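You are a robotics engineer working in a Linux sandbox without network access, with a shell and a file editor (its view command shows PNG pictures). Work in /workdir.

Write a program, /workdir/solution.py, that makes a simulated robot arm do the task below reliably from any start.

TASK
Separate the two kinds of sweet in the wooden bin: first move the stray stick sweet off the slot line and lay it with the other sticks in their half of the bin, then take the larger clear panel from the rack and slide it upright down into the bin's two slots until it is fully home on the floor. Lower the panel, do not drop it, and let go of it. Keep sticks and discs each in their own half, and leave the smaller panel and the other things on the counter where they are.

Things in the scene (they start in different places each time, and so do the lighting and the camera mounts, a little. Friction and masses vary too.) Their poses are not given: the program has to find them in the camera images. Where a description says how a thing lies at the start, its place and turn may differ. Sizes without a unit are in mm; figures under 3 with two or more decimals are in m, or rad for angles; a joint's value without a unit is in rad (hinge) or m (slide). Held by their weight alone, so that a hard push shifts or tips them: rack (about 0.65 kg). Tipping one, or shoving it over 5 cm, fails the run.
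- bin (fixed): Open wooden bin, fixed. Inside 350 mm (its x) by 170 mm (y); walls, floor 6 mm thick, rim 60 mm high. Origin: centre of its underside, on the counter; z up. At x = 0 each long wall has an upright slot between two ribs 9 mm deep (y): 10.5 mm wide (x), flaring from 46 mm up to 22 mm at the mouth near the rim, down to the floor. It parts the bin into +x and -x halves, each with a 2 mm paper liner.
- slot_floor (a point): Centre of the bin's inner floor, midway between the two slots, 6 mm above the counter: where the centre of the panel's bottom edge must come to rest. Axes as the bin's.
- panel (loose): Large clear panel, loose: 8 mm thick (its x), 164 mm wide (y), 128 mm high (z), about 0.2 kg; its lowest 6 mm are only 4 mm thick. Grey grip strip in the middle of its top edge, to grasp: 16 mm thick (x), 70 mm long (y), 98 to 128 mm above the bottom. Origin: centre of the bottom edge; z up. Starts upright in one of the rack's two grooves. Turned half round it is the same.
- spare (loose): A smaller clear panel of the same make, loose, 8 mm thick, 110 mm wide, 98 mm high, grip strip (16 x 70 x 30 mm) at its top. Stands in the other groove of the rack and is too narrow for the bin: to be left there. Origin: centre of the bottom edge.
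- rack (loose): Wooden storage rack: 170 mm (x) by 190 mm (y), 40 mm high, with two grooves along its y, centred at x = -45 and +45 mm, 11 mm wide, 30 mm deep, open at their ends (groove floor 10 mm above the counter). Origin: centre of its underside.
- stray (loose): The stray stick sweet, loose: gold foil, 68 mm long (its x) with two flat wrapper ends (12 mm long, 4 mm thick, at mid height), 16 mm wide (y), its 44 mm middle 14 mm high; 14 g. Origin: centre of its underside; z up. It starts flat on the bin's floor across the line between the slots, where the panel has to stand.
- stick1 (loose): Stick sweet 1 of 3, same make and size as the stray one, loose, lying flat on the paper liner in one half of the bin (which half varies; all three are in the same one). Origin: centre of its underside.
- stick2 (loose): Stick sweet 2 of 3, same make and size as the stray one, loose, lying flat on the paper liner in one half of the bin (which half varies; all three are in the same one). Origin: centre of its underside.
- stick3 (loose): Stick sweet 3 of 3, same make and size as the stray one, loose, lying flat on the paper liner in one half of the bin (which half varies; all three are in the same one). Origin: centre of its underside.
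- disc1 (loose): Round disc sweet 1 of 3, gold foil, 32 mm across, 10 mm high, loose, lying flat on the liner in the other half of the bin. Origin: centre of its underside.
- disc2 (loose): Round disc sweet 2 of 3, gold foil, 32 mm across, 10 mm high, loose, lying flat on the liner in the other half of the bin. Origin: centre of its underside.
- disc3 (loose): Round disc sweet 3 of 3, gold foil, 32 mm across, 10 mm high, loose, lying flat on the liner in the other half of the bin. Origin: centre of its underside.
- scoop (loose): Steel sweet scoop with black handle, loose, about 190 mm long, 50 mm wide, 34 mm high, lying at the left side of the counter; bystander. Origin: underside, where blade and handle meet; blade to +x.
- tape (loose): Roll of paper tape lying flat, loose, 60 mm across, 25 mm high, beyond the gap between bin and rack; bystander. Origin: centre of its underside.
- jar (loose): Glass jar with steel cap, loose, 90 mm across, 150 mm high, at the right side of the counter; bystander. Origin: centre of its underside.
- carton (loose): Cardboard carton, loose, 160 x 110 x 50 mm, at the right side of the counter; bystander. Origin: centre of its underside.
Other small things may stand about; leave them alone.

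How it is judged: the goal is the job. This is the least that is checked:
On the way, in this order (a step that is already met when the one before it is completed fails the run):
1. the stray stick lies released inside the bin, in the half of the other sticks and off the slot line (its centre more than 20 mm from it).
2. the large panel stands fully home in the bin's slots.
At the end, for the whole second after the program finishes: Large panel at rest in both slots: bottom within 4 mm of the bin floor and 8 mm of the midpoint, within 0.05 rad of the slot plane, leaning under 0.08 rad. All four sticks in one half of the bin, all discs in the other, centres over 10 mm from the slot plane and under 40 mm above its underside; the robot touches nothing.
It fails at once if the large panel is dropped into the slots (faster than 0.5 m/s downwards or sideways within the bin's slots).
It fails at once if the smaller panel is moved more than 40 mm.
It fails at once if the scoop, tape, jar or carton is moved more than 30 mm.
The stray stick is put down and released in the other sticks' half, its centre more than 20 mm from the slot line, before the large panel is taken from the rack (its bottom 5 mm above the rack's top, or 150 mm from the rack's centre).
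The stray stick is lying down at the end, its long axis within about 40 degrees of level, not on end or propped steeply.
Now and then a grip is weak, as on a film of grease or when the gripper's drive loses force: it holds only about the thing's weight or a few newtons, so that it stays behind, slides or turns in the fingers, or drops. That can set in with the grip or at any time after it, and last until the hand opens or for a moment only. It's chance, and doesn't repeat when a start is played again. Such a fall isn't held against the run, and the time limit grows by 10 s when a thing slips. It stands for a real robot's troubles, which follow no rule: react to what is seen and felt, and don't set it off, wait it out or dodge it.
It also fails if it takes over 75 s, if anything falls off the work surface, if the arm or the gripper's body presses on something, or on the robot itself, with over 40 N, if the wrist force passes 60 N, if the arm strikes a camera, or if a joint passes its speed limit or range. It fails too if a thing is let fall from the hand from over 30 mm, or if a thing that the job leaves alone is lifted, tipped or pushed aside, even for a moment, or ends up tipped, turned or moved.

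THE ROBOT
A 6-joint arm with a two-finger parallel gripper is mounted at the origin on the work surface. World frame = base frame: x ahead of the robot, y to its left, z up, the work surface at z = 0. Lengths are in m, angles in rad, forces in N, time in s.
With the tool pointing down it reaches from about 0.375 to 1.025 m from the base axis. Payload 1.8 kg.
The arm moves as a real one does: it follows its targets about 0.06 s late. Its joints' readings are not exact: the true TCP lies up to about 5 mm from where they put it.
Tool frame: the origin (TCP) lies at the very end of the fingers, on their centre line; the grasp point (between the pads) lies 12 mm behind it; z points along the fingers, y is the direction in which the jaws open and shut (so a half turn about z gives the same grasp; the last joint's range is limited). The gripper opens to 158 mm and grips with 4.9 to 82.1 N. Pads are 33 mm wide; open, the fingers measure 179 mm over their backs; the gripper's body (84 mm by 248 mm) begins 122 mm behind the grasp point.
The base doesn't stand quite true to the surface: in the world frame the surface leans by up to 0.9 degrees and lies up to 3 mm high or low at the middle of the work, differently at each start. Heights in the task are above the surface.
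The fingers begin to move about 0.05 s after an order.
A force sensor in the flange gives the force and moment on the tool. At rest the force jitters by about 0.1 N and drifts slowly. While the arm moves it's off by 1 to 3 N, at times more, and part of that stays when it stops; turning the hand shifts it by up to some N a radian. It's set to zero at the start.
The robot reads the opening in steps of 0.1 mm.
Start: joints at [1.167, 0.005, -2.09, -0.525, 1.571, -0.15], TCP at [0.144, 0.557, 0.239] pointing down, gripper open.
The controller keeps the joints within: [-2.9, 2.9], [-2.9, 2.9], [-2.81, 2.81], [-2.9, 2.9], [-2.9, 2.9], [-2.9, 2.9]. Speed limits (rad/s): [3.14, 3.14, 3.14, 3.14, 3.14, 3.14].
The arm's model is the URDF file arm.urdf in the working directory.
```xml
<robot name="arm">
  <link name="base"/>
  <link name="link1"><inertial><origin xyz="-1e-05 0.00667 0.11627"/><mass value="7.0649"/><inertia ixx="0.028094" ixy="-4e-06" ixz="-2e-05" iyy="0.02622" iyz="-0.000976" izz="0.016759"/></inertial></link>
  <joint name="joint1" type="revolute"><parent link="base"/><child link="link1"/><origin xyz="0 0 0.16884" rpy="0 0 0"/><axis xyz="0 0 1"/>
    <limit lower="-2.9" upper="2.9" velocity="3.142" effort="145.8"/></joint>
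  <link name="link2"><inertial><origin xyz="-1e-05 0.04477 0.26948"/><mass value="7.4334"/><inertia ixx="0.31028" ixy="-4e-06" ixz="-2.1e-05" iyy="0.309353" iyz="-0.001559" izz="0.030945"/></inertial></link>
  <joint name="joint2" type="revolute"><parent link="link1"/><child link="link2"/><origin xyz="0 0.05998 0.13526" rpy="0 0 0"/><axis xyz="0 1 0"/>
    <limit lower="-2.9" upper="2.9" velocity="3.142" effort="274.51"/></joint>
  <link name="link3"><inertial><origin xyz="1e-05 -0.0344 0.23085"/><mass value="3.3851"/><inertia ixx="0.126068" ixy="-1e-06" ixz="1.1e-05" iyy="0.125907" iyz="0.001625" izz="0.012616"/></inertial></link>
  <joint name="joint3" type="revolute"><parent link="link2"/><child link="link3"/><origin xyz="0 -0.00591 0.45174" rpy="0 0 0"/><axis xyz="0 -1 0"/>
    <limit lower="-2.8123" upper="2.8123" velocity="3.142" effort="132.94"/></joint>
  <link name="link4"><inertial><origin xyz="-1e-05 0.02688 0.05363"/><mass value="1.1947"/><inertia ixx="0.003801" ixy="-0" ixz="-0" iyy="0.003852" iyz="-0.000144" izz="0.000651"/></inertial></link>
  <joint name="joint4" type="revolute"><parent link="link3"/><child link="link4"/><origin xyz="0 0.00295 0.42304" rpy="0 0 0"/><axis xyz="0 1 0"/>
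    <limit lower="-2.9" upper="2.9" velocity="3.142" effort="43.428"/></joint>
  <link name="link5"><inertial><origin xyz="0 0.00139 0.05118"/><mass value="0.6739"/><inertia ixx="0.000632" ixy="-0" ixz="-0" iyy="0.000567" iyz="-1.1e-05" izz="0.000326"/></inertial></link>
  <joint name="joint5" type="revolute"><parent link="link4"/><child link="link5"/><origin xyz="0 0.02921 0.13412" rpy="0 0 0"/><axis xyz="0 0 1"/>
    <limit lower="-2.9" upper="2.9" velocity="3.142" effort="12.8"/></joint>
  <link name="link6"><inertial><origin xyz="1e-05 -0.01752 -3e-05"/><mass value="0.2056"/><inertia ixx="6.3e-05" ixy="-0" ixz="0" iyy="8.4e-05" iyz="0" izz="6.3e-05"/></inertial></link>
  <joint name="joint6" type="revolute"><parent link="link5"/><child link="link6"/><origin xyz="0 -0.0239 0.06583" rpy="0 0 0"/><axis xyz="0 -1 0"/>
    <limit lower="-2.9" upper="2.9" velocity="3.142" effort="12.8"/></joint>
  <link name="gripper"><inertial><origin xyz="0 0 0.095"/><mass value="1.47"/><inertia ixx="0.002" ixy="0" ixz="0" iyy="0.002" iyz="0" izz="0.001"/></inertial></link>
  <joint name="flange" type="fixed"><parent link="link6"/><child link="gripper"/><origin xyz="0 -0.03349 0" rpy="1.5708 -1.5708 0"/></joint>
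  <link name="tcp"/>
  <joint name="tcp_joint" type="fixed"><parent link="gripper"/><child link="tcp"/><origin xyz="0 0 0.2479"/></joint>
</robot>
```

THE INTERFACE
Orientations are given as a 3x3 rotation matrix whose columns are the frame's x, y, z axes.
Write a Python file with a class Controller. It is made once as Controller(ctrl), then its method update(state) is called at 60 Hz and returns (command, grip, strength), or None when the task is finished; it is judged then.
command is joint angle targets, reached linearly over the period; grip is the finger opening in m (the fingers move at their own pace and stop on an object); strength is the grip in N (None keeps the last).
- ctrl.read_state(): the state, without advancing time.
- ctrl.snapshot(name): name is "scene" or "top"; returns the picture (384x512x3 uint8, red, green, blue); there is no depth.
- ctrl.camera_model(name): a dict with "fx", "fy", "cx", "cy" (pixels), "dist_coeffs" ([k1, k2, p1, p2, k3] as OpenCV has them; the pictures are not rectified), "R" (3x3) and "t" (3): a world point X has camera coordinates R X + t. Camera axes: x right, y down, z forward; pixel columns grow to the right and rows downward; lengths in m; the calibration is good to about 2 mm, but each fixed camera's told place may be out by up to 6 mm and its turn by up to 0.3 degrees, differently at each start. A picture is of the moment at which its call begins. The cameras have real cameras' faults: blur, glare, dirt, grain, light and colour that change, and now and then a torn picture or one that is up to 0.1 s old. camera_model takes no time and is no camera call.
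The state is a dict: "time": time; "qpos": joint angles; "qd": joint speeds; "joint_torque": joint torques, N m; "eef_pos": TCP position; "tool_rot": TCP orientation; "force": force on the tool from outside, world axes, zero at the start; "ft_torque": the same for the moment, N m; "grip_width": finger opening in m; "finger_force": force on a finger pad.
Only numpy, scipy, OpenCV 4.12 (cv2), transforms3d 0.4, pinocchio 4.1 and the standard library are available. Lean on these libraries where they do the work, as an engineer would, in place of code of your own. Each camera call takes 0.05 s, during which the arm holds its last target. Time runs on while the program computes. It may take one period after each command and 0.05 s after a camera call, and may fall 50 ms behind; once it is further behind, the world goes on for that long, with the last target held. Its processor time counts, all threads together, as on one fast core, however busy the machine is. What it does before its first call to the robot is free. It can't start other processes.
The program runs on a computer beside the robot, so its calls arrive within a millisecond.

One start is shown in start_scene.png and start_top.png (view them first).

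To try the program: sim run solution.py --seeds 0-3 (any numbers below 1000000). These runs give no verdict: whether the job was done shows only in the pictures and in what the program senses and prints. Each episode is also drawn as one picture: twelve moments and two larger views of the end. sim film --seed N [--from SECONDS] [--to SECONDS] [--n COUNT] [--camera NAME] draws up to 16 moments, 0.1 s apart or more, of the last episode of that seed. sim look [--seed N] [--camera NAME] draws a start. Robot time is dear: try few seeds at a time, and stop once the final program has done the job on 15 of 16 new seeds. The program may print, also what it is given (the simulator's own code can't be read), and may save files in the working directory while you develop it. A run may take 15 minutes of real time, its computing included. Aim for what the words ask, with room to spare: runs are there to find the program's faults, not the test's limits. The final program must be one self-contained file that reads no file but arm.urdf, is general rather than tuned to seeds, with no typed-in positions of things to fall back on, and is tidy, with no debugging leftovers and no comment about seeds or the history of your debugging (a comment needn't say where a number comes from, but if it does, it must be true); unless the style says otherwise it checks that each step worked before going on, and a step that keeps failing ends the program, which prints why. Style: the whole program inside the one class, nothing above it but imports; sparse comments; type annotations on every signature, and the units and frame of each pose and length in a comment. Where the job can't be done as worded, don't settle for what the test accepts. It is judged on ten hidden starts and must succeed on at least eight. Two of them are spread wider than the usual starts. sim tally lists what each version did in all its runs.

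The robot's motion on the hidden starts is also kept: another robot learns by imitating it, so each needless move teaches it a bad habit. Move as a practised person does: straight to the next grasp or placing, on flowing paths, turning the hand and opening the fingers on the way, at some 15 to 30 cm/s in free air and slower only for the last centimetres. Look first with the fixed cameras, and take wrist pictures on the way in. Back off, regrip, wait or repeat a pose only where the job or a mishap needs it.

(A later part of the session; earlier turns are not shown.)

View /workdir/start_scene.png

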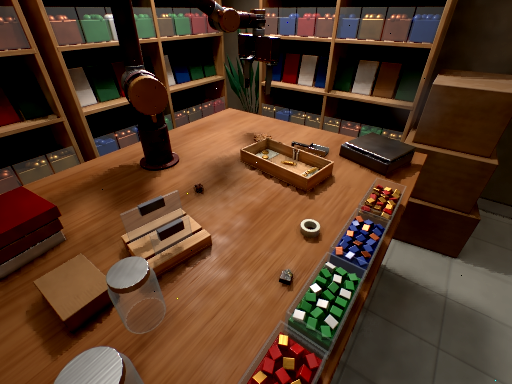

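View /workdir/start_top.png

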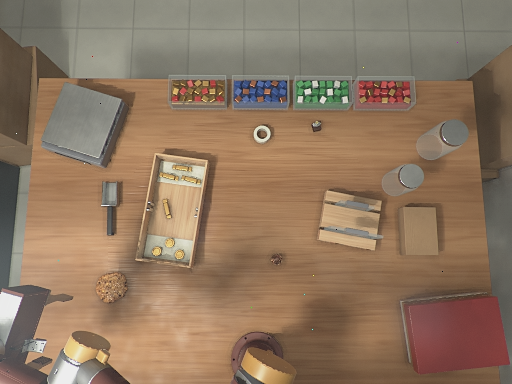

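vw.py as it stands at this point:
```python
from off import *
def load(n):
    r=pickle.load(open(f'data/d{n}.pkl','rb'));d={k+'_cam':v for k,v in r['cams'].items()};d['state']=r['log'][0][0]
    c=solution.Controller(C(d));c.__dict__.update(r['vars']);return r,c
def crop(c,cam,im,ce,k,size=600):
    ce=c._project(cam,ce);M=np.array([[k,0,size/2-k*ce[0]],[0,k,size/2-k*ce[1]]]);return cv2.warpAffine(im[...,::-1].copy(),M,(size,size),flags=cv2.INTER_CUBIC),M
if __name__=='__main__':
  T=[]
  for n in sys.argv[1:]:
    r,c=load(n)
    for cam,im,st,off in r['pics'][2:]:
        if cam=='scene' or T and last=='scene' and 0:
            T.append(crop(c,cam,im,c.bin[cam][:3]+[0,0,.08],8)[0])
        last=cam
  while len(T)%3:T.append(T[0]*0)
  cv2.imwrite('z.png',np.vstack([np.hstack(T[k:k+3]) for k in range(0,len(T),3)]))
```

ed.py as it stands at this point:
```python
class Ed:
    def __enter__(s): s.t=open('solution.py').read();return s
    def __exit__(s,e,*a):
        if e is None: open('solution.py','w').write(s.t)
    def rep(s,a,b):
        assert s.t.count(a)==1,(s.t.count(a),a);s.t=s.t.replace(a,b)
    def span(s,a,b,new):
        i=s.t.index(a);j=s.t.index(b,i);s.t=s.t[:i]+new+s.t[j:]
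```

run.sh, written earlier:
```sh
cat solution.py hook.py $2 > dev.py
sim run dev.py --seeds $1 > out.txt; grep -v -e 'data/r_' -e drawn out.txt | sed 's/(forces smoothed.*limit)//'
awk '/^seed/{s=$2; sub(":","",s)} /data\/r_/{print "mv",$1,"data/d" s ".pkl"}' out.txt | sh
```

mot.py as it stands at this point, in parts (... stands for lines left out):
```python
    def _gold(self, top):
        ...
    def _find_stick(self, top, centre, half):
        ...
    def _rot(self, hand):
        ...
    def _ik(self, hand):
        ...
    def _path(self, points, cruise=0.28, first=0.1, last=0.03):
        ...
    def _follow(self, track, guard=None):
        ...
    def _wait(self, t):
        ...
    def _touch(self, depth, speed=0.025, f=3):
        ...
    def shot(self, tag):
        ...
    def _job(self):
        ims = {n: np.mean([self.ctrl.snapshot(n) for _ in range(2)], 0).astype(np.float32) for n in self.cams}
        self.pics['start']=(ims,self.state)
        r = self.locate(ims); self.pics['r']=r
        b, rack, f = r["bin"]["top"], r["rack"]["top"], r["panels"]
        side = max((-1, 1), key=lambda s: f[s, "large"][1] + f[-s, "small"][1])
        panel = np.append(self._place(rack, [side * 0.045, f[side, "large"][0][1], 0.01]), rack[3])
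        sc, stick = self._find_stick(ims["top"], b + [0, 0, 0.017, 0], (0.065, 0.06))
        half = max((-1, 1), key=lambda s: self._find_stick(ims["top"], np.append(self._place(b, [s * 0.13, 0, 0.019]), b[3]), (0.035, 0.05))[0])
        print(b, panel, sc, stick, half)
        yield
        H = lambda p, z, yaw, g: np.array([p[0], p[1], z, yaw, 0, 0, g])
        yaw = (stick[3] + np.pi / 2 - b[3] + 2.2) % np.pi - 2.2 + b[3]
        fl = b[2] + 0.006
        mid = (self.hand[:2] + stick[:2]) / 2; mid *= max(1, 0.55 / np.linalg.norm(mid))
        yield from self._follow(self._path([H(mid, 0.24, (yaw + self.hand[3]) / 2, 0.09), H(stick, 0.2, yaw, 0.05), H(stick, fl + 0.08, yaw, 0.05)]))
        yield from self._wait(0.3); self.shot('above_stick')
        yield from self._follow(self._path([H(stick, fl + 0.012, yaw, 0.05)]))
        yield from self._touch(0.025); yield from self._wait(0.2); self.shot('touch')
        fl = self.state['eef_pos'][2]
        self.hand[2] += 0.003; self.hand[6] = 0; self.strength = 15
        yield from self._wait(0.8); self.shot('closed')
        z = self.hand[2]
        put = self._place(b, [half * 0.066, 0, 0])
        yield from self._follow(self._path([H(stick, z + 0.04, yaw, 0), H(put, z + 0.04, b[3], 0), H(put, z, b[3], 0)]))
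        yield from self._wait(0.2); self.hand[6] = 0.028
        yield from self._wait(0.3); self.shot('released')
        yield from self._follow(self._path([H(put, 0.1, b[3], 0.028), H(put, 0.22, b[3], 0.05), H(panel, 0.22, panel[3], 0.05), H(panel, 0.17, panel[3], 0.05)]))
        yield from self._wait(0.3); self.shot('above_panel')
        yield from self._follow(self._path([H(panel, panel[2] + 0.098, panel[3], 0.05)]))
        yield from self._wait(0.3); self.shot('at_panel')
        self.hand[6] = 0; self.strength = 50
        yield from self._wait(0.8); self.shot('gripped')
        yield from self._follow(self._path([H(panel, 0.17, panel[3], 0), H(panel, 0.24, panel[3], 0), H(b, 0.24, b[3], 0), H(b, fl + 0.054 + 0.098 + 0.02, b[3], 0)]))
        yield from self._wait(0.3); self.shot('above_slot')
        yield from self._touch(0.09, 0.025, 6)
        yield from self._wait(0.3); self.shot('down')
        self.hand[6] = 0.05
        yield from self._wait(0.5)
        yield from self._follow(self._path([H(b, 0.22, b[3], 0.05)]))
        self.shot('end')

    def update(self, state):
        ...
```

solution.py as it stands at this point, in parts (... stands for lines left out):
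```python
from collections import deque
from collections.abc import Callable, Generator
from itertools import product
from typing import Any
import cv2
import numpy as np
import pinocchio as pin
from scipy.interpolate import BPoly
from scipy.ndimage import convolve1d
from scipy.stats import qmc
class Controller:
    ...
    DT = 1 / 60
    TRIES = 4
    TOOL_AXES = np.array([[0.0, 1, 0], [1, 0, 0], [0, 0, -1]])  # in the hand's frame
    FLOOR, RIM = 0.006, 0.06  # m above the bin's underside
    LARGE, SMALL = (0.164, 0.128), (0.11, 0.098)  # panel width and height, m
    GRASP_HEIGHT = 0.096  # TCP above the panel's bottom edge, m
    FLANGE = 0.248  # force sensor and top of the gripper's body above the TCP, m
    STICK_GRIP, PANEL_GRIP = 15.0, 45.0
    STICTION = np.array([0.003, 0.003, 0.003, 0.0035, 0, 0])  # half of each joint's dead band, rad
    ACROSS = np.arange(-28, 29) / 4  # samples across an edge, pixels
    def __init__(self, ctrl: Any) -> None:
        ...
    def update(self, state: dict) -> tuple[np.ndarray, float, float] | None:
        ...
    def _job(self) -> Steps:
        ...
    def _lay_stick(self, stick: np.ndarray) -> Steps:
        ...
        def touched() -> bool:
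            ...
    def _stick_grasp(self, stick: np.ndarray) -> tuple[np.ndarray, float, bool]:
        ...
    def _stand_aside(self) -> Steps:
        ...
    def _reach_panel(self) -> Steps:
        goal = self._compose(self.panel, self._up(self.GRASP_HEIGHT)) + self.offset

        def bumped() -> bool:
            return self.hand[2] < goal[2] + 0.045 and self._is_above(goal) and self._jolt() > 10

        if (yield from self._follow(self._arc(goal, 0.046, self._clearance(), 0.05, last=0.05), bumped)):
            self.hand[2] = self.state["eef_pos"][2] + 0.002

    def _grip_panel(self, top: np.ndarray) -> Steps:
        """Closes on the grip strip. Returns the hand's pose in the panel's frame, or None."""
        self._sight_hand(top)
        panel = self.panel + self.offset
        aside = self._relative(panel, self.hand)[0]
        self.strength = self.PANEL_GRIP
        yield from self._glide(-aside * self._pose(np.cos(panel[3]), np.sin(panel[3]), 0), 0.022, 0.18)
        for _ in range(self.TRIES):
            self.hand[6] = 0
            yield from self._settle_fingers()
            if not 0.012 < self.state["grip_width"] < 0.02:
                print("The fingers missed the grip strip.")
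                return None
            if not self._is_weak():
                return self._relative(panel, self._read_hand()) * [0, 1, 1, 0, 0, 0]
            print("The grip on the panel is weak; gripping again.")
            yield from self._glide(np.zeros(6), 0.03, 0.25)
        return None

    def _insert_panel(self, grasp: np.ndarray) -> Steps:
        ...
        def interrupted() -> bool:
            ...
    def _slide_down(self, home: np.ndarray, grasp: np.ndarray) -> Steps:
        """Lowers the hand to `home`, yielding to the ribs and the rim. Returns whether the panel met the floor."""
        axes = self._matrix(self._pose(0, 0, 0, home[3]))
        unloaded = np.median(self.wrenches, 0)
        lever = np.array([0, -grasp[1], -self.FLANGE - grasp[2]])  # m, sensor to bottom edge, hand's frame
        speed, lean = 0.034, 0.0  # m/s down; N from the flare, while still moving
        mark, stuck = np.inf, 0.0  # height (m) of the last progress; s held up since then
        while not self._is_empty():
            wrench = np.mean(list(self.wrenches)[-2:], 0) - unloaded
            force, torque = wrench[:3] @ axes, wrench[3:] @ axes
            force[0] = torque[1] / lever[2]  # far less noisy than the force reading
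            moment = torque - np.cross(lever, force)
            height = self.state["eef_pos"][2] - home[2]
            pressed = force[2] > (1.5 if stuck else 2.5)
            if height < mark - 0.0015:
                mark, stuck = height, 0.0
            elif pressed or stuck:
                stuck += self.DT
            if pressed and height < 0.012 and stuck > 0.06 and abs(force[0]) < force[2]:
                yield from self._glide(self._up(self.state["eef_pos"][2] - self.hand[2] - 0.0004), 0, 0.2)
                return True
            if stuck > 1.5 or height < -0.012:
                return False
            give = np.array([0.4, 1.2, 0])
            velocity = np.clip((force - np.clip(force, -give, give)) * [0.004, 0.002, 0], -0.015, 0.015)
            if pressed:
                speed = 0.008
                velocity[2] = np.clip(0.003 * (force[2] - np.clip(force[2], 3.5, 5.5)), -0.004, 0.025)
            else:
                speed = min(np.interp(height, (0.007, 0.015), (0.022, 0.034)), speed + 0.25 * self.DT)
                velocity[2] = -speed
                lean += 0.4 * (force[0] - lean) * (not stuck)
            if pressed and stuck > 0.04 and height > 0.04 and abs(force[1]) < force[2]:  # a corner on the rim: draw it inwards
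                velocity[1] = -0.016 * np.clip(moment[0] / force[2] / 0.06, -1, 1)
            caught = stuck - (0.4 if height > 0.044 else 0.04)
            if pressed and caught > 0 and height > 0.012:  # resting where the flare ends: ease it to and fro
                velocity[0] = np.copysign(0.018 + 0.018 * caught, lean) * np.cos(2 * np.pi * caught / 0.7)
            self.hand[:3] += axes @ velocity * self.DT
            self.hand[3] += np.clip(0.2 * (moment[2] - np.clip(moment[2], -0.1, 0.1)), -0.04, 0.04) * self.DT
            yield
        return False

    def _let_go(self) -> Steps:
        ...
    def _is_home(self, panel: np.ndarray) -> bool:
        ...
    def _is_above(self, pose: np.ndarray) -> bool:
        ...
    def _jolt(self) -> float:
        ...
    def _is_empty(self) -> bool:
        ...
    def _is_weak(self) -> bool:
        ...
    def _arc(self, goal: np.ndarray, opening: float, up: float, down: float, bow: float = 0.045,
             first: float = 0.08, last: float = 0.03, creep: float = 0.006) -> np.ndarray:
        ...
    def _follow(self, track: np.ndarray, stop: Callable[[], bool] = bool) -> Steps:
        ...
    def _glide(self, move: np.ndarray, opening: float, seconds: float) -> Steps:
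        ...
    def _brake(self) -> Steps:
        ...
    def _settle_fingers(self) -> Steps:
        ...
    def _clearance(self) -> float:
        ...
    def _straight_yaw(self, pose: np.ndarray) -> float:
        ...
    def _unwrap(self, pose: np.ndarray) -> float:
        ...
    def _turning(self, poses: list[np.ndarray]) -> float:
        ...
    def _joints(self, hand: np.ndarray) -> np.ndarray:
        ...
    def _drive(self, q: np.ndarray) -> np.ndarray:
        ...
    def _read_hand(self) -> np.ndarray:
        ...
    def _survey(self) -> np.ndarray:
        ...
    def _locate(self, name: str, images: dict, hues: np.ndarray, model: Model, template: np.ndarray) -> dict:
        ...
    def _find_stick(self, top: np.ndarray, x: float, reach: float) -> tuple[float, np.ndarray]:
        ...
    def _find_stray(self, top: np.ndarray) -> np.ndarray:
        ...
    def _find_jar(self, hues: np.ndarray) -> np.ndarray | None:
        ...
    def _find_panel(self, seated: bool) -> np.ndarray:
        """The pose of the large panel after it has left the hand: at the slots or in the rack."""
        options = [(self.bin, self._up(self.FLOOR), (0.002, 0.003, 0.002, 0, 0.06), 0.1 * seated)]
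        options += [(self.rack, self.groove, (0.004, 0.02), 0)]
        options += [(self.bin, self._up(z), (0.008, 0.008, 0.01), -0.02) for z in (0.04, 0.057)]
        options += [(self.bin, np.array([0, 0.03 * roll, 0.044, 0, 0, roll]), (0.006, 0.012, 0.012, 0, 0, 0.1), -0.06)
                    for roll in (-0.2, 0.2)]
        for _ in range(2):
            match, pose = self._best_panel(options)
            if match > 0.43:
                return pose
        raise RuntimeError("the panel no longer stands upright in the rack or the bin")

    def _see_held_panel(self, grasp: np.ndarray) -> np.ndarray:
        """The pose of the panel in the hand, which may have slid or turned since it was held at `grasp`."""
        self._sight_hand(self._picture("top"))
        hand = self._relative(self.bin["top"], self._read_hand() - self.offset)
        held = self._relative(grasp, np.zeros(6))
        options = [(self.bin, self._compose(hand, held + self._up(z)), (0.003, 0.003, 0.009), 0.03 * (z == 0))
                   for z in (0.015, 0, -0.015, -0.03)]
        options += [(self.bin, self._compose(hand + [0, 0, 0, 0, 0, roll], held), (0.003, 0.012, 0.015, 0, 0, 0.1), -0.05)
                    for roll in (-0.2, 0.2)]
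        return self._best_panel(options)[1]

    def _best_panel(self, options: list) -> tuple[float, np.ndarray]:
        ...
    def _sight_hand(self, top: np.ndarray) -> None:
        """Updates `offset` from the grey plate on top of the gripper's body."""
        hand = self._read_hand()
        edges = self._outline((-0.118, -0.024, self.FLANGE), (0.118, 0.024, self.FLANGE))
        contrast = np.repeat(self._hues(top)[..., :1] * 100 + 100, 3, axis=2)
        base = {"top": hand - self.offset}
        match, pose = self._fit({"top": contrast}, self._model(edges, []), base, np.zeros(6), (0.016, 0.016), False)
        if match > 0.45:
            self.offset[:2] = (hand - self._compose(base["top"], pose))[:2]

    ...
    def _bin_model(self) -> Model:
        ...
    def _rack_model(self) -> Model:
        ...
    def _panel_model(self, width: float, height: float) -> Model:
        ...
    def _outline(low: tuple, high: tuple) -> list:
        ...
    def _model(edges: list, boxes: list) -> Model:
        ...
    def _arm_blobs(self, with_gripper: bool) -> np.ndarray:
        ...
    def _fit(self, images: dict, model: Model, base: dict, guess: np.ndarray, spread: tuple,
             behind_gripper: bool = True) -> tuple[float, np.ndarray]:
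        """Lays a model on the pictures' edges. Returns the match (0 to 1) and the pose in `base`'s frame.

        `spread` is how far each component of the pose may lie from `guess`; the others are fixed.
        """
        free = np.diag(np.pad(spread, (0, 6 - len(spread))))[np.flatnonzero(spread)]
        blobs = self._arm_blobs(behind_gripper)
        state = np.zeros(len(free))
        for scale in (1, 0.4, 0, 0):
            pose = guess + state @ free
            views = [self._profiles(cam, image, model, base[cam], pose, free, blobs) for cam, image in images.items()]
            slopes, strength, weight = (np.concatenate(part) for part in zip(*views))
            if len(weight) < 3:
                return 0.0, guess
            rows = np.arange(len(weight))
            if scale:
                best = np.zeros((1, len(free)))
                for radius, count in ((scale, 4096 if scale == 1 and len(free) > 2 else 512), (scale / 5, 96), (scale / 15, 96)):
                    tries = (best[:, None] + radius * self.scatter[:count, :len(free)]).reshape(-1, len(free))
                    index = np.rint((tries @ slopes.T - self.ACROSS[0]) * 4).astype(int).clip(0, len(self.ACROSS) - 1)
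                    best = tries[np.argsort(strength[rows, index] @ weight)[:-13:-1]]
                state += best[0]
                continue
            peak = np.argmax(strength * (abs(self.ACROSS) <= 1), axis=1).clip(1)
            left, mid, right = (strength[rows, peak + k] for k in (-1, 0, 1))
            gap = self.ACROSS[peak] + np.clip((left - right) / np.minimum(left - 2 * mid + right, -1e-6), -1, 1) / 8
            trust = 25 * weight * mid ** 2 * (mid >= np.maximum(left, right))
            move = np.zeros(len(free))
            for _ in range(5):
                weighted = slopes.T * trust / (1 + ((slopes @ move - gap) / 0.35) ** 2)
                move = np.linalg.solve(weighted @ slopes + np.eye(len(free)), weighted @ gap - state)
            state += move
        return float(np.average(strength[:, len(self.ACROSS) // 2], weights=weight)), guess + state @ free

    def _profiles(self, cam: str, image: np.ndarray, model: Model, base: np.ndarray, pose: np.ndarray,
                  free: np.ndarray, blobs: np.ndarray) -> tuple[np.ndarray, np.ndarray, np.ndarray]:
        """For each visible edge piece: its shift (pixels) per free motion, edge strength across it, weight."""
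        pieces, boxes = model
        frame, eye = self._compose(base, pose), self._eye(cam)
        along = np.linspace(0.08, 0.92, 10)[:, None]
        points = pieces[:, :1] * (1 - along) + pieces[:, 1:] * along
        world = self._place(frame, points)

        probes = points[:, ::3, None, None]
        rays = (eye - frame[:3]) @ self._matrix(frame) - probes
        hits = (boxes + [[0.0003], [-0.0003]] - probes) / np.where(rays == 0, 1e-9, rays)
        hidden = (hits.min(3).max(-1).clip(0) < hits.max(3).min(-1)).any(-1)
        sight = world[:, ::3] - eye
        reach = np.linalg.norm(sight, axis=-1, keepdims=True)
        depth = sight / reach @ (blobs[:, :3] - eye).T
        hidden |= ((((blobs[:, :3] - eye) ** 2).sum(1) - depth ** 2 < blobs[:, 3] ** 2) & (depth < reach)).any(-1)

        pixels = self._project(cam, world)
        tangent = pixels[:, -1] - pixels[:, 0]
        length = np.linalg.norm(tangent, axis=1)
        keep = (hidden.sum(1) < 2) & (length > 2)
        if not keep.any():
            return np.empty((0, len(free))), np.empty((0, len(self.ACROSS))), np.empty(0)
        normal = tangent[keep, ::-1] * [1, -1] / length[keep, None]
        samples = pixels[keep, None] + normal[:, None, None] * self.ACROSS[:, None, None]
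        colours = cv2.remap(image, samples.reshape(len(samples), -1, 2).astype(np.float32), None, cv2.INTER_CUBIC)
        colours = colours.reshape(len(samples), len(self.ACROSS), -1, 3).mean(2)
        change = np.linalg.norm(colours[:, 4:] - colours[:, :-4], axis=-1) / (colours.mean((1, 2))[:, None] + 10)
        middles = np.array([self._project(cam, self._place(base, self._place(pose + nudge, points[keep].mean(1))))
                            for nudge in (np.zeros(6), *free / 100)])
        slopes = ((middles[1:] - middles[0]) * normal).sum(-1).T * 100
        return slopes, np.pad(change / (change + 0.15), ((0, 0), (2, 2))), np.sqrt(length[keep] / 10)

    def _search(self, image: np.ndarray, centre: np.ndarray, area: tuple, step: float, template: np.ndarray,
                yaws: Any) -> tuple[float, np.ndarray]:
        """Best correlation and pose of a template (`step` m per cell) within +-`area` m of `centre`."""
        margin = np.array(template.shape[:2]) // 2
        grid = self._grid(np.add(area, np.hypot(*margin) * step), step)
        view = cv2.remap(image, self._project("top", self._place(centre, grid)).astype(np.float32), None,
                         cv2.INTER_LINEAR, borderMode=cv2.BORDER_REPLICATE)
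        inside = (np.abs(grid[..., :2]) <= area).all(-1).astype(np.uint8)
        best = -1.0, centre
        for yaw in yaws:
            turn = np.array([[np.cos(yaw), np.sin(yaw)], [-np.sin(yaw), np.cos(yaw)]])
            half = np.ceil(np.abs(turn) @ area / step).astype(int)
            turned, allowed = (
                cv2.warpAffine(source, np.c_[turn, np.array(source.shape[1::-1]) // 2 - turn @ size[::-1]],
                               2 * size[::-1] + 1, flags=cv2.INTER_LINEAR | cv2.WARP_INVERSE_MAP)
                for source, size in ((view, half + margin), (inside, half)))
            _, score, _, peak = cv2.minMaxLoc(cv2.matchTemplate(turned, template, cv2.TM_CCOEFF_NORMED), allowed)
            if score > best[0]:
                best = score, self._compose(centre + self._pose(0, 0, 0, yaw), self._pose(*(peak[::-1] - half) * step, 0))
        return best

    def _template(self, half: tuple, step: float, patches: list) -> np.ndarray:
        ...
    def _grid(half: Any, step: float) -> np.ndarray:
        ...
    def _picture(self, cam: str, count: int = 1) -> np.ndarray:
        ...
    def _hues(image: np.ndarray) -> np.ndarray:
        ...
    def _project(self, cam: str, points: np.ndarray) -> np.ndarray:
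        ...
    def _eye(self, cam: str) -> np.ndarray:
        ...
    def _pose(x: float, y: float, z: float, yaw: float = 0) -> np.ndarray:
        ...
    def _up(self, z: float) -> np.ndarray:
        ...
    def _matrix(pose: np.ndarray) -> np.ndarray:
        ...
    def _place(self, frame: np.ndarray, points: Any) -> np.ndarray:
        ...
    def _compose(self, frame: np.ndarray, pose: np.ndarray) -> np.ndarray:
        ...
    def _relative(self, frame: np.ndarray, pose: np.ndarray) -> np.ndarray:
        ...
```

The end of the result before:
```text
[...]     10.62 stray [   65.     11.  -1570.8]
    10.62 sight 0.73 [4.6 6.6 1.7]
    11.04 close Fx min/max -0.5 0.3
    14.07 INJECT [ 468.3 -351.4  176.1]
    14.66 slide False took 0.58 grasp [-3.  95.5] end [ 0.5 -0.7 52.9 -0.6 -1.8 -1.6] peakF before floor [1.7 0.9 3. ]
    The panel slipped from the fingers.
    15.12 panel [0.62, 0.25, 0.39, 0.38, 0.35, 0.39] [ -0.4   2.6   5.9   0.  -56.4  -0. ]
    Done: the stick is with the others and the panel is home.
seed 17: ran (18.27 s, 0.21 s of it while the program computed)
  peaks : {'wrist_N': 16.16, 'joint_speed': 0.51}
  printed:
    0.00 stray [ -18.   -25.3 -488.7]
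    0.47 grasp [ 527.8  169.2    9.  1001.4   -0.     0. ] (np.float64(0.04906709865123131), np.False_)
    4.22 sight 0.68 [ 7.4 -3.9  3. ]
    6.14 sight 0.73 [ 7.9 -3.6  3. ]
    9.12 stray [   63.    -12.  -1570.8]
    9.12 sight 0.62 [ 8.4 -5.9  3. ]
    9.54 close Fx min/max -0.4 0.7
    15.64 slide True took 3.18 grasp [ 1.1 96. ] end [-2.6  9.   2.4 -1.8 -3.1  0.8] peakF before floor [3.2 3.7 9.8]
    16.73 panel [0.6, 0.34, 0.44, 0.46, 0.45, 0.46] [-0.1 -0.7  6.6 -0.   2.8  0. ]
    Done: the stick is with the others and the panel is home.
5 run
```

```bash
cd /workdir; cat > t14.py <<'E'
from vw import *
r,c=load(15);ims={p[0]:p[1].astype(np.float32) for p in r['pics'][-2:]};c.state=r['pics'][-1][2];m=c._panel_model(.164,.128)
for p in(-.1,0,.1):
    s,q=c._fit(ims,m,c.rack,c.groove+[0,0,0,0,p,0],(.003,.02,0,0,.05));print(s,q*1e3)
cv2.imwrite('z.png',np.hstack([crop(c,k,ims[k].astype(np.uint8),c.rack[k][:3]+[0,0,.08],5)[0] for k in ims]))
E
python3 t14.py
```

View /workdir/z.png

```text
0.35864903709196877 [  44.1    3.3   10.     0.  -117.4    0. ]
0.3816392596299371 [ 45.6 -10.6  10.    0.   51.6   0. ]
0.3895504536241007 [ 43.7 -10.2  10.    0.   69.5   0. ]
```

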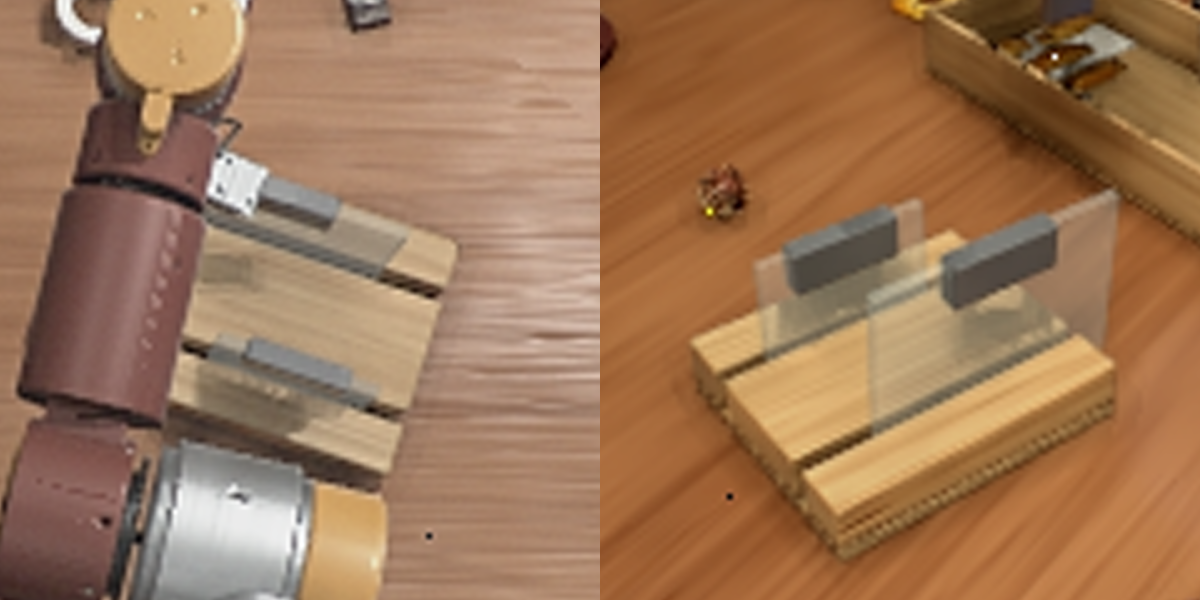

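```bash
cd /workdir; python3 - <<'E'
from ed import *
with Ed() as e:
    e.rep("""        options += [(self.rack, self.groove, (0.004, 0.02), 0)]
""","""        options += [(self.rack, self.groove + self._pose(0, y, 0), (0.002, 0.018, 0, 0, 0.12), 0.02 * (y == 0))
                    for y in (-0.06, -0.03, 0, 0.03, 0.06)]
""")
    e.rep("""        goal = self._compose(self.panel, self._up(self.GRASP_HEIGHT)) + self.offset
""","""        goal = self._compose(self.panel, self._up(self.GRASP_HEIGHT)) + self.offset
        goal[4] = 0  # a leaning panel is met with the hand upright, and righted by the grip
""")
    e.rep("        panel = self.panel + self.offset\n","        panel = self.panel * [1, 1, 1, 1, 0, 1] + self.offset\n")
E
cat >> t14.py <<'E'
c.ctrl.d.update({k:[v]*3 for k,v in ims.items()});print(c._relative(c.rack['top'],c._find_panel(False))*1e3)
E
python3 t14.py; sh run.sh 15 x_slip.py; awk 'length>120{print FILENAME": "FNR": "length}' solution.py
```

```text
0.35864903709196877 [  44.1    3.3   10.     0.  -117.4    0. ]
0.3816392596299371 [ 45.6 -10.6  10.    0.   51.6   0. ]
0.3895504536241007 [ 43.7 -10.2  10.    0.   69.5   0. ]
[44.5 32.5 10.   0.  59.4 -0. ]
seed 15: ran (20.77 s, 0.53 s of it while the program computed)
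  peaks : {'wrist_N': 10.56, 'joint_speed': 0.25}
  printed:
    0.00 stray [   19.1     9.9 -1640.6]
    0.73 grasp [ 529.4  232.     5.5 -344.     0.     0. ] (np.float64(0.052000000000000005), np.False_)
    4.23 sight 0.72 [ 1.4 -1.3  3.3]
    5.85 sight 0.73 [ 1.4 -1.4  3.3]
    8.73 stray [  -69.      2.  -1570.8]
    8.73 sight 0.73 [ 1.6 -2.1  3.3]
    9.15 close Fx min/max -2.2 0.3
    9.75 INJECT [ 604.2 -160.6  139.7]
    10.33 slide False took 0.02 grasp [ 0.2 96. ] end [ 151.  -262.6  123.1  -23.3   -5.6    0.3] peakF before floor None
    The panel slipped from the fingers.
    10.80 panel [0.28, 0.34, 0.36, 0.39, 0.57, 0.4, 0.22, 0.24, 0.22, 0.23] [ 197.4 -318.9    3.5  -41.4   78.1    0. ]
    12.62 sight 0.57 [-4.1 -0.8  3.3]
    13.05 close Fx min/max -1.4 10.2
    18.13 slide True took 2.47 grasp [-0.3 95. ] end [ 0.6  0.9 -3.3 -0.2 -1.9  2.4] peakF before floor [2.6 2.2 8.6]
    19.22 panel [0.59, 0.36, 0.36, 0.34, 0.32, 0.32, 0.5, 0.45, 0.47, 0.47] [  1.6   1.9   4.6   0.  -18.    0. ]
    Done: the stick is with the others and the panel is home.
1 run
solution.py: 258: 127
solution.py: 485: 122
solution.py: 578: 129
solution.py: 647: 122
```

```bash
cd /workdir; python3 - <<'E'
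from ed import *
with Ed() as e:
    e.span("        edges = self._outline((-0.118","        base = {",'''        corners = np.array([(0.118 * x, 0.024 * y, self.FLANGE) for x, y in ((1, 1), (-1, 1), (-1, -1), (1, -1))])
        plate = self._model(list(zip(corners, np.roll(corners, -1, axis=0))), [])
        greyness = self._hues(top)[..., :1] * 170 + 100
''')
    e.rep('''self._fit({"top": contrast}, self._model(edges, []), base,''','''self._fit({"top": greyness}, plate, base,''')
    e.span("        colours = colours.reshape","        middles =",'''        colours = colours.reshape(len(samples), len(self.ACROSS), len(along), -1).mean(2)
        change = (colours[:, 4:] - colours[:, :-4]) / (colours.mean((1, 2), keepdims=True) + 10)
        # In a one-channel image only edges that are brighter on their left count.
        change = np.linalg.norm(change, axis=-1) if image.shape[2] > 1 else change[..., 0].clip(0)
''')
    e.rep("self._hues(top)[..., :1] * 170 + 100","self._hues(top)[..., :1].clip(-0.7, 0.3) * 170 + 130")
E
cat > t15.py <<'E'
from vw import *
for n in list(range(4,18)):
    r,c=load(n);o=[];f=c._fit
    def g(*a):
        global last;last=f(*a);return last
    c._fit=g;P=r['pics']
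    for k in range(2,len(P)-2):
        cam,im,st,off=P[k]
        if cam!='top' or P[k+1][0]=='scene' or np.allclose(P[k+1][3][:2],off[:2]):continue
        c.state=st;c.offset=off.copy();c._sight_hand(im.astype(np.float32));o.append('%.2f %s'%(last[0],(c.offset-P[k+1][3])[:2]*1e3))
    print(n,*o)
E
python3 t15.py
```

```text
4 0.69 [0. 0.] 0.70 [0. 0.] 0.73 [0. 0.]
5 0.56 [-0. -0.] 0.65 [-0.  0.] 0.58 [-0. -0.]
6 0.58 [0. 0.] 0.66 [-0.  0.] 0.64 [-0.  0.] 0.67 [0.1 0. ]
7 0.68 [-0. -0.] 0.67 [-0. -0.] 0.72 [-0. -0.]
8 0.62 [-0. -0.] 0.68 [-0. -0.] 0.70 [ 0. -0.] 0.73 [ 0. -0.]
9 0.65 [ 0. -0.] 0.66 [-0.   0.1] 0.69 [ 0. -0.]
10 0.61 [-0. -0.] 0.64 [ 0. -0.] 0.67 [-0.  0.] 0.73 [-0. -0.]
11 0.46 [-0.  0.] 0.55 [-0. -0.] 0.55 [ 0. -0.] 0.53 [-0. -0.]
12 0.70 [-0. -0.] 0.72 [0. 0.] 0.63 [ 0. -0.]
13 0.57 [-0.  0.] 0.60 [-0.  0.] 0.59 [-0. -0.]
14 0.61 [-0.  0.] 0.61 [-0. -0.] 0.64 [-0.  0.] 0.55 [-0.  0.]
15 0.68 [ 0. -0.] 0.68 [ 0. -0.] 0.68 [ 0. -0.] 0.63 [ 5.8 -1. ]
16 0.68 [-0. -0.] 0.72 [0. 0.] 0.68 [-0. -0.]
17 0.63 [-0.  0.] 0.68 [ 0. -0.] 0.54 [0.  0.1]
```

```bash
cd /workdir; python3 - <<'E'
from ed import *
with Ed() as e:
    e.rep("if match > 0.45:","if match > 0.35:")
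    e.rep("""        self.hand[2] += 0""","") if 0 else None
    e.rep("""            self.hand[:3] += axes @ velocity * self.DT
""","""            self.hand[:3] += axes @ velocity * self.DT
""")
    e.rep("""        options += [(self.bin, self._compose(hand + [0, 0, 0, 0, 0, roll], held), (0.003, 0.012, 0.015, 0, 0, 0.1), -0.05)
                    for roll in (-0.2, 0.2)]""","""        turned = [self._compose(hand + [0, 0, 0, 0, 0, roll], held) for roll in (-0.2, 0.2)]
        options += [(self.bin, pose, (0.003, 0.012, 0.015, 0, 0, 0.1), -0.05) for pose in turned]""")
    e.rep("""                best = score, self._compose(centre + self._pose(0, 0, 0, yaw), self._pose(*(peak[::-1] - half) * step, 0))""","""                place = self._pose(*(peak[::-1] - half) * step, 0)
                best = score, self._compose(centre + self._pose(0, 0, 0, yaw), place)""")
    e.rep("""                for radius, count in ((scale, 4096 if scale == 1 and len(free) > 2 else 512), (scale / 5, 96), (scale / 15, 96)):""","""                first = 4096 if scale == 1 and len(free) > 2 else 512
                for radius, count in ((scale, first), (scale / 5, 96), (scale / 15, 96)):""")
E
awk 'length>120{print FNR": "length}' solution.py; sed -n 1,400p solution.py
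```

```text
258: 127
from collections import deque
from collections.abc import Callable, Generator
from itertools import product
from typing import Any

import cv2
import numpy as np
import pinocchio as pin
from scipy.interpolate import BPoly
from scipy.ndimage import convolve1d
from scipy.stats import qmc


class Controller:
    """Lays the stray stick with the other sticks, then slides the large panel into the bin's slots.

    Lengths are in m, angles in rad, forces in N. A pose is (x, y, z, yaw, pitch, roll).
    Poses of things are in the world as a camera sees it (the top one unless keyed by camera).
    Poses of the hand are in the world as the joint readings give it: origin at the TCP,
    x along the jaws' travel, z up the fingers. `offset` leads from the first world to the second.
    """

    Model = tuple[np.ndarray, np.ndarray]  # edge pieces and opaque boxes, m, in the thing's frame
    Steps = Generator[None, None, Any]  # yields once per control period

    DT = 1 / 60
    TRIES = 4
    TOOL_AXES = np.array([[0.0, 1, 0], [1, 0, 0], [0, 0, -1]])  # in the hand's frame
    FLOOR, RIM = 0.006, 0.06  # m above the bin's underside
    LARGE, SMALL = (0.164, 0.128), (0.11, 0.098)  # panel width and height, m
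    GRASP_HEIGHT = 0.096  # TCP above the panel's bottom edge, m
    FLANGE = 0.248  # force sensor and top of the gripper's body above the TCP, m
    STICK_GRIP, PANEL_GRIP = 15.0, 45.0
    STICTION = np.array([0.003, 0.003, 0.003, 0.0035, 0, 0])  # half of each joint's dead band, rad
    ACROSS = np.arange(-28, 29) / 4  # samples across an edge, pixels

    def __init__(self, ctrl: Any) -> None:
        cv2.setNumThreads(1)
        self.arm = pin.buildModelFromUrdf("arm.urdf")
        self.kinematics = self.arm.createData()
        self.scatter = qmc.Sobol(5, scramble=False).random(4096) * 2 - 1
        self.ctrl = ctrl
        self.cams = {name: ctrl.camera_model(name) for name in ("top", "scene")}
        self.state = ctrl.read_state()
        self.q = np.array(self.state["qpos"])
        self.hand = np.append(self._read_hand(), self.state["grip_width"])  # target pose, then the opening in m
        self.trail = deque([self.hand.copy()] * 2, 2)
        self.play, self.kick = np.zeros(6), np.zeros(6)  # rad, per joint
        self.wrenches = deque(maxlen=12)  # N and N m, world axes
        self.strength = self.STICK_GRIP
        self.offset = np.zeros(6)  # m, world axes
        self.bin, self.rack = {}, {}  # poses of their undersides, keyed by camera
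        self.panel = self.jar = None  # poses of the large panel's bottom edge and of the jar's cap
        self.groove = None  # the large panel's first pose, in the rack's frame
        self.slot = None  # the panel's goal pose, in the hand's world
        self.side = 0  # sign of the bin's x in the sticks' half
        self.job = self._job()

    def update(self, state: dict) -> tuple[np.ndarray, float, float] | None:
        self.state = state
        self.wrenches.append(np.r_[state["force"], state["ft_torque"]])
        try:
            next(self.job)
        except StopIteration:
            return None
        except RuntimeError as reason:
            print(f"Stopped: {reason}")
            return None
        self.trail.append(self.hand.copy())
        return self._drive(self._joints(self.hand)), float(self.hand[6]), self.strength

    # The job

    def _job(self) -> Steps:
        stick = self._survey()
        yield
        for _ in range(self.TRIES):
            laid = yield from self._lay_stick(stick)
            self.slot = self._compose(self.bin["top"], self._up(self.FLOOR)) + self.offset
            yield from self._reach_panel() if laid else self._stand_aside()
            top = self._picture("top")
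            stick = self._find_stray(top)
            if self.side * self._relative(self.bin["top"], stick)[0] > 0.035:
                break
            print("The stick is not with the others yet.")
        else:
            raise RuntimeError("the stray stick could not be laid with the others")
        for attempt in range(self.TRIES):
            if attempt or not laid:
                yield from self._reach_panel()
                top = self._picture("top")
            grasp = yield from self._grip_panel(top)
            seated = grasp is not None and (yield from self._insert_panel(grasp))
            yield from self._let_go()
            self.panel = self._find_panel(seated)
            if self._is_home(self.panel):
                print("Done: the stick is with the others and the panel is home.")
                return
        raise RuntimeError("the panel could not be brought home")

    def _lay_stick(self, stick: np.ndarray) -> Steps:
        """Moves the stick beside the others. Returns whether it stayed in the hand until then."""
        grasp, opening, cramped = self._stick_grasp(stick)
        if cramped:
            yield from self._follow(self._arc(grasp + self.offset + self._up(0.075), opening, self._clearance(), 0))
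            self._sight_hand(self._picture("top"))
        slant = abs(np.sin(grasp[4])) / 2
        sag = slant * (opening + 0.021)  # m, the lower fingertip under the TCP
        floor = grasp + self.offset + self._up(sag)

        def touched() -> bool:
            return self._is_above(floor) and self._jolt() > (3 if self.hand[2] < floor[2] + 0.014 else 10)

        track = self._arc(floor - self._up(0.015), opening, self._clearance(), 0.09, last=0.024, creep=0.026)
        met = yield from self._follow(track, touched)
        self.hand[2] = self.state["eef_pos"][2] + 0.001
        if not met or self.hand[2] > floor[2] + 0.022:
            print("The fingers did not meet the bin's floor where expected.")
            self._sight_hand(self._picture("top"))
            return False
        self.offset[2] += self.state["eef_pos"][2] - floor[2]
        self.strength = self.STICK_GRIP
        yield from self._glide(self._up(0.003 - slant * (opening - 0.02)), 0.02, 0.2)
        self.hand[6] = 0
        yield
        self._sight_hand(self._picture("top"))
        yield from self._settle_fingers()

        # Parallel to the other sticks, and as near their liner as leaves room for a finger.
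        place = self._compose(self.bin["top"], self._pose(self.side * 0.066, 0, self.FLOOR + 0.0042)) + self.offset
        if (yield from self._follow(self._arc(place, 0, 0.017, 0.012, 0.012), self._is_empty)):
            print("The stick slipped from the fingers.")
            yield from self._brake()
            return False
        yield from self._glide(np.zeros(6), 0.024, 0.1)
        self._sight_hand(self._picture("top"))
        return True

    def _stick_grasp(self, stick: np.ndarray) -> tuple[np.ndarray, float, bool]:
        """Hand pose on the floor (top camera's world), opening (m), and whether a wall is close."""
        bin_ = self.bin["top"]
        options = [self._pose(*stick[:2], bin_[2] + self.FLOOR, stick[3] + turn) for turn in (-np.pi / 2, np.pi / 2)]
        grasp = options[np.argmin([self._turning([pose, bin_]) for pose in options])]
        _, y, _, yaw, _, _ = self._relative(bin_, grasp)
        across, along = abs(np.sin(yaw)), abs(np.cos(yaw))
        room = (0.076 - abs(y) - 0.0165 * along) / max(across, 0.01) - 0.0185  # m, spare between stick and ribs
        gap = np.clip(room / 2, 0.003, 0.018)  # m, from the stick to the finger on the wall's side
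        grasp = self._compose(grasp, self._pose((gap - 0.018) / 2 * np.sign(y * np.sin(yaw)), 0, 0))
        if self.jar is not None:
            x, y = self._relative(grasp, self.jar)[:2]
            if np.hypot(max(abs(x) - 0.124, 0), max(abs(y) - 0.042, 0)) < 0.045 + 0.018:
                grasp[4] = -0.22 * np.sign(x)  # raises the gripper's body over the jar
        return grasp, 0.034 + gap, gap < 0.012

    def _stand_aside(self) -> Steps:
        """Clears the top camera's view of the bin."""
        way = (self.rack["top"] - self.bin["top"])[:2]
        pose = self._pose(*self.bin["top"][:2] + 0.24 * way / np.linalg.norm(way), 0.19, self.bin["top"][3])
        yield from self._follow(self._arc(pose, 0.05, self._clearance(), 0))

    def _reach_panel(self) -> Steps:
        goal = self._compose(self.panel, self._up(self.GRASP_HEIGHT)) + self.offset
        goal[4] = 0  # a leaning panel is met with the hand upright, and righted by the grip

        def bumped() -> bool:
            return self.hand[2] < goal[2] + 0.045 and self._is_above(goal) and self._jolt() > 10

        if (yield from self._follow(self._arc(goal, 0.046, self._clearance(), 0.05, last=0.05), bumped)):
            self.hand[2] = self.state["eef_pos"][2] + 0.002

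    def _grip_panel(self, top: np.ndarray) -> Steps:
        """Closes on the grip strip. Returns the hand's pose in the panel's frame, or None."""
        self._sight_hand(top)
        panel = self.panel * [1, 1, 1, 1, 0, 1] + self.offset
        aside = self._relative(panel, self.hand)[0]
        self.strength = self.PANEL_GRIP
        yield from self._glide(-aside * self._pose(np.cos(panel[3]), np.sin(panel[3]), 0), 0.022, 0.18)
        for _ in range(self.TRIES):
            self.hand[6] = 0
            yield from self._settle_fingers()
            if not 0.012 < self.state["grip_width"] < 0.02:
                print("The fingers missed the grip strip.")
                return None
            if not self._is_weak():
                return self._relative(panel, self._read_hand()) * [0, 1, 1, 0, 0, 0]
            print("The grip on the panel is weak; gripping again.")
            yield from self._glide(np.zeros(6), 0.03, 0.25)
        return None

    def _insert_panel(self, grasp: np.ndarray) -> Steps:
        """Carries the panel, held at `grasp` (panel's frame), to the slots. Returns whether it was seated."""
        depth = self.RIM - self.FLOOR
        home = self._compose(self.slot, grasp)
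        start = self.hand[:6].copy()

        def interrupted() -> bool:
            if self._is_above(home) and self.hand[2] < self.trail[0][2]:
                return self._is_empty() or self._jolt() > 6 or self.hand[2] < home[2] + depth + 0.009
            return self._is_empty() or self._is_weak() and self.hand[2] < start[2] + 0.025

        rise = max(home[2] + depth + 0.025 - start[2], 0.01)
        track = self._arc(home + self._up(depth - 0.01), 0, rise, 0.045, first=0.04, last=0.034, creep=0.022)
        yield from self._follow(track, interrupted)
        if not self._is_empty() and not self._is_above(home):
            print("The grip weakened; setting the panel back.")
            yield from self._brake()
            yield from self._follow(self._arc(start, 0, 0, 0))
            return False
        for _ in range(self.TRIES):
            if (yield from self._slide_down(home, grasp)):
                return True
            yield from self._brake()
            if self._is_empty():
                print("The panel slipped from the fingers.")
                return False
            print("The panel does not go down as expected; looking at it.")
            panel = self._see_held_panel(grasp)
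            if self._is_home(panel):
                return True
            grasp = self._relative(panel + self.offset, self._read_hand())
            home = self._compose(self._compose(self.bin["top"], self._up(self.FLOOR)) + self.offset, grasp)
            rise = self.bin["top"][2] + self.RIM + 0.008 + self.LARGE[0] / 2 * abs(panel[5]) - panel[2]
            yield from self._follow(self._arc(home + self._up(depth + 0.012), 0, max(rise, 0), 0, 0.005))
        raise RuntimeError("the panel does not go into the slots")

    def _slide_down(self, home: np.ndarray, grasp: np.ndarray) -> Steps:
        """Lowers the hand to `home`, yielding to the ribs and the rim. Returns whether the panel met the floor."""
        axes = self._matrix(self._pose(0, 0, 0, home[3]))
        unloaded = np.median(self.wrenches, 0)
        lever = np.array([0, -grasp[1], -self.FLANGE - grasp[2]])  # m, sensor to bottom edge, hand's frame
        speed, lean = 0.034, 0.0  # m/s down; N from the flare, while still moving
        mark, stuck = np.inf, 0.0  # height (m) of the last progress; s held up since then
        while not self._is_empty():
            wrench = np.mean(list(self.wrenches)[-2:], 0) - unloaded
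            force, torque = wrench[:3] @ axes, wrench[3:] @ axes
            force[0] = torque[1] / lever[2]  # far less noisy than the force reading
            moment = torque - np.cross(lever, force)
            height = self.state["eef_pos"][2] - home[2]
            pressed = force[2] > (1.5 if stuck else 2.5)
            if height < mark - 0.0015:
                mark, stuck = height, 0.0
            elif pressed or stuck:
                stuck += self.DT
            if pressed and height < 0.012 and stuck > 0.06 and abs(force[0]) < force[2]:
                yield from self._glide(self._up(self.state["eef_pos"][2] - self.hand[2] - 0.0004), 0, 0.2)
                return True
            if stuck > 1.5 or height < -0.012:
                return False
            give = np.array([0.4, 1.2, 0])
            velocity = np.clip((force - np.clip(force, -give, give)) * [0.004, 0.002, 0], -0.015, 0.015)
            if pressed:
                speed = 0.008
                velocity[2] = np.clip(0.003 * (force[2] - np.clip(force[2], 3.5, 5.5)), -0.004, 0.025)
            else:
                speed = min(np.interp(height, (0.007, 0.015), (0.022, 0.034)), speed + 0.25 * self.DT)
                velocity[2] = -speed
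                lean += 0.4 * (force[0] - lean) * (not stuck)
            if pressed and stuck > 0.04 and height > 0.04 and abs(force[1]) < force[2]:  # a corner on the rim: draw it inwards
                velocity[1] = -0.016 * np.clip(moment[0] / force[2] / 0.06, -1, 1)
            caught = stuck - (0.4 if height > 0.044 else 0.04)
            if pressed and caught > 0 and height > 0.012:  # resting where the flare ends: ease it to and fro
                velocity[0] = np.copysign(0.018 + 0.018 * caught, lean) * np.cos(2 * np.pi * caught / 0.7)
            self.hand[:3] += axes @ velocity * self.DT
            self.hand[3] += np.clip(0.2 * (moment[2] - np.clip(moment[2], -0.1, 0.1)), -0.04, 0.04) * self.DT
            yield
        return False

    def _let_go(self) -> Steps:
        beside_panel = not self._is_empty() or self.hand[2] < 0.15
        self.hand[6] = self.state["grip_width"]
        yield from self._glide(np.zeros(6), 0.042, 0.32)
        if beside_panel:
            yield from self._follow(self._arc(self.hand[:6] + self._up(0.06), 0.042, 0.06, 0, 0, last=0.1))

    def _is_home(self, panel: np.ndarray) -> bool:
        x, y, z, _, _, roll = self._relative(self.bin["top"], panel)
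        return np.hypot(x, y) < 0.012 and z - self.FLOOR < 0.008 and abs(roll) < 0.08

    def _is_above(self, pose: np.ndarray) -> bool:
        return np.linalg.norm(self.hand[:2] - pose[:2]) < 0.002

    def _jolt(self) -> float:
        """The recent rise of the upward force on the hand, N."""
        return self.wrenches[-1][2] - np.median(self.wrenches, 0)[2]

    def _is_empty(self) -> bool:
        return self.state["grip_width"] < 0.003

    def _is_weak(self) -> bool:
        return self.state["finger_force"] < 0.3 * self.strength

    # Motion

    def _arc(self, goal: np.ndarray, opening: float, up: float, down: float, bow: float = 0.045,
             first: float = 0.08, last: float = 0.03, creep: float = 0.006) -> np.ndarray:
        """Hand targets, one per period: `up` m straight up, an arch of `bow`, `down` m straight down.

        It leaves at `first` m/s and covers the final `creep` m at `last` m/s.
        """
        end = np.append(goal, opening)
        end[3] = self._unwrap(goal)
        lift = np.eye(7)[2]
        a, d = self.hand + up * lift, end + down * lift
        span = np.linalg.norm(d[:2] - a[:2])
        bow = min(bow, span / 2)
        swing = up == 0 and span > 0.15  # from up high: round the base, and in above the rack
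        shares = np.array([0.2, 0.45, 0.85, 1] if swing else [0, 0.2, 0.8, 1])[:, None]
        inner = a + shares * (d - a) + bow * lift
        if swing:
            inner[:, 2] = np.linspace(a[2], max(d[2], 0.19), 5)[1:]
            inner[:2, :2] *= np.maximum(1, 0.5 / np.linalg.norm(inner[:2, :2], axis=1, keepdims=True))
        arch = BPoly(np.vstack([a, inner, d])[:, None], [0, 1])(np.linspace(0, 1, 200))
        path = np.vstack([np.linspace(self.hand, a, 60), arch, np.linspace(d, end, 120)])
        step = np.linalg.norm(np.diff(path[:, :3], axis=0), axis=1)
        gone = np.cumsum(step)
        speed = np.minimum(first + 3.5 * gone, last + 4.5 * np.maximum(gone[-1] - gone - creep, 0)).clip(0, 0.28)
        turn = np.linalg.norm(np.diff(path[:, 3:6], axis=0), axis=1)
        times = np.r_[0, np.cumsum(np.hypot(step / speed, turn / 1.9) + 1e-9)]
        ticks = np.arange(-0.13, times[-1] + 0.16, self.DT)
        track = np.column_stack([np.interp(ticks, times, column) for column in path.T])
        window = np.hanning(23)
        return convolve1d(track, window / window.sum(), axis=0, mode="nearest")

    def _follow(self, track: np.ndarray, stop: Callable[[], bool] = bool) -> Steps:
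        """Returns whether `stop` cut the track short."""
        for target in track:
            if stop():
                return True
            self.hand = target.copy()
            yield
        return False

    def _glide(self, move: np.ndarray, opening: float, seconds: float) -> Steps:
        """A short eased move (m and rad, world axes) while the fingers go to `opening` (m)."""
        ease = (1 - np.cos(np.linspace(0, np.pi, round(seconds / self.DT) + 1)[1:, None])) / 2
        yield from self._follow(self.hand + ease * np.append(move, opening - self.hand[6]))

    def _brake(self) -> Steps:
        step = (self.trail[1] - self.trail[0]) * (np.arange(7) < 6)
        yield from self._follow(self.hand + np.cumsum(np.linspace(1, 0, 10)[1:, None] * step, axis=0))

    def _settle_fingers(self) -> Steps:
        widths = deque(maxlen=5)
        for _ in range(60):
            yield
            widths.append(self.state["grip_width"])
            if len(widths) == 5 and np.ptp(widths) < 0.0003 and (self.state["finger_force"] > 0.5 or self._is_empty()):
                return

    def _clearance(self) -> float:
        """How far the fingers must rise (m) to leave the bin or the grip strip they are beside."""
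        beside_panel = self.hand[2] > 0.085 and np.linalg.norm((self.hand[:2] - self.panel[:2])) < 0.05
        return max((self.panel[2] + 0.15 if beside_panel else 0.072) - self.hand[2], 0)

    def _straight_yaw(self, pose: np.ndarray) -> float:
        """The hand's yaw at a place with the last joint in the middle of its range."""
        return np.arctan2(pose[1], pose[0]) - np.arcsin(0.086 / np.linalg.norm(pose[:2])) - np.pi / 2

    def _unwrap(self, pose: np.ndarray) -> float:
        middle = self._straight_yaw(pose)
        return middle + (pose[3] - middle + np.pi) % (2 * np.pi) - np.pi

    def _turning(self, poses: list[np.ndarray]) -> float:
        """How far the hand turns to visit the poses, with a penalty near the last joint's limits."""
        yaws = [self._unwrap(pose) for pose in poses]
        excess = sum(max(abs(yaw - self._straight_yaw(pose)) - 2.7, 0) for yaw, pose in zip(yaws, poses))
        return np.abs(np.diff([self.hand[3], *yaws])).sum() + 100 * excess

    def _joints(self, hand: np.ndarray) -> np.ndarray:
        goal = pin.SE3(self._matrix(hand) @ self.TOOL_AXES, hand[:3].copy())
        tcp, q = self.arm.getFrameId("tcp"), self.q
        for _ in range(3):
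            jacobian = pin.computeFrameJacobian(self.arm, self.kinematics, q, tcp)
            pin.framesForwardKinematics(self.arm, self.kinematics, q)
            error = pin.log(self.kinematics.oMf[tcp].actInv(goal)).vector
            q = q + np.linalg.solve(jacobian.T @ jacobian + 1e-5 * np.eye(6), jacobian.T @ error)
        q = np.clip(q, self.q - 2.5 * self.DT, self.q + 2.5 * self.DT)
        return np.clip(q, self.arm.lowerPositionLimit + 0.03, self.arm.upperPositionLimit - 0.03)

    def _drive(self, q: np.ndarray) -> np.ndarray:
        """Joint targets plus a kick through friction at reversals, which fades as the servo takes over."""
        step, self.q = q - self.q, q
        play = np.clip(self.play + 5 * step, -self.STICTION, self.STICTION)
        fading = 4 * self.DT * (np.abs(step).max() < 0.28 * self.DT)
        self.kick, self.play = self.kick * (1 - fading) + play - self.play, play
        return q + self.kick

    def _read_hand(self) -> np.ndarray:
        return np.r_[self.state["eef_pos"], pin.rpy.matrixToRpy(self.state["tool_rot"] @ self.TOOL_AXES)[::-1]]

    # Finding things

    def _survey(self) -> np.ndarray:
        """Locates bin, rack, panel, jar and the sticks' half. Returns the stray stick's pose."""
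        images = {cam: self._picture(cam, 3) for cam in self.cams}
        hues = self._hues(cv2.GaussianBlur(images["top"], (0, 0), 1))
        hues = np.clip(hues - np.median(hues[::4, ::4], axis=(0, 1)), -0.05, 0.3)
        wood, liner, grey = (0.1, 0.02), (0.2, 0.12), (0.22, 0.2)
        self.bin = self._locate("bin", images, hues, self._bin_model(), self._template(
            (0.2, 0.11), 0.007, [(0, 0.181, 0.091, wood), (0.13, 0.042, 0.08, liner)]))
```

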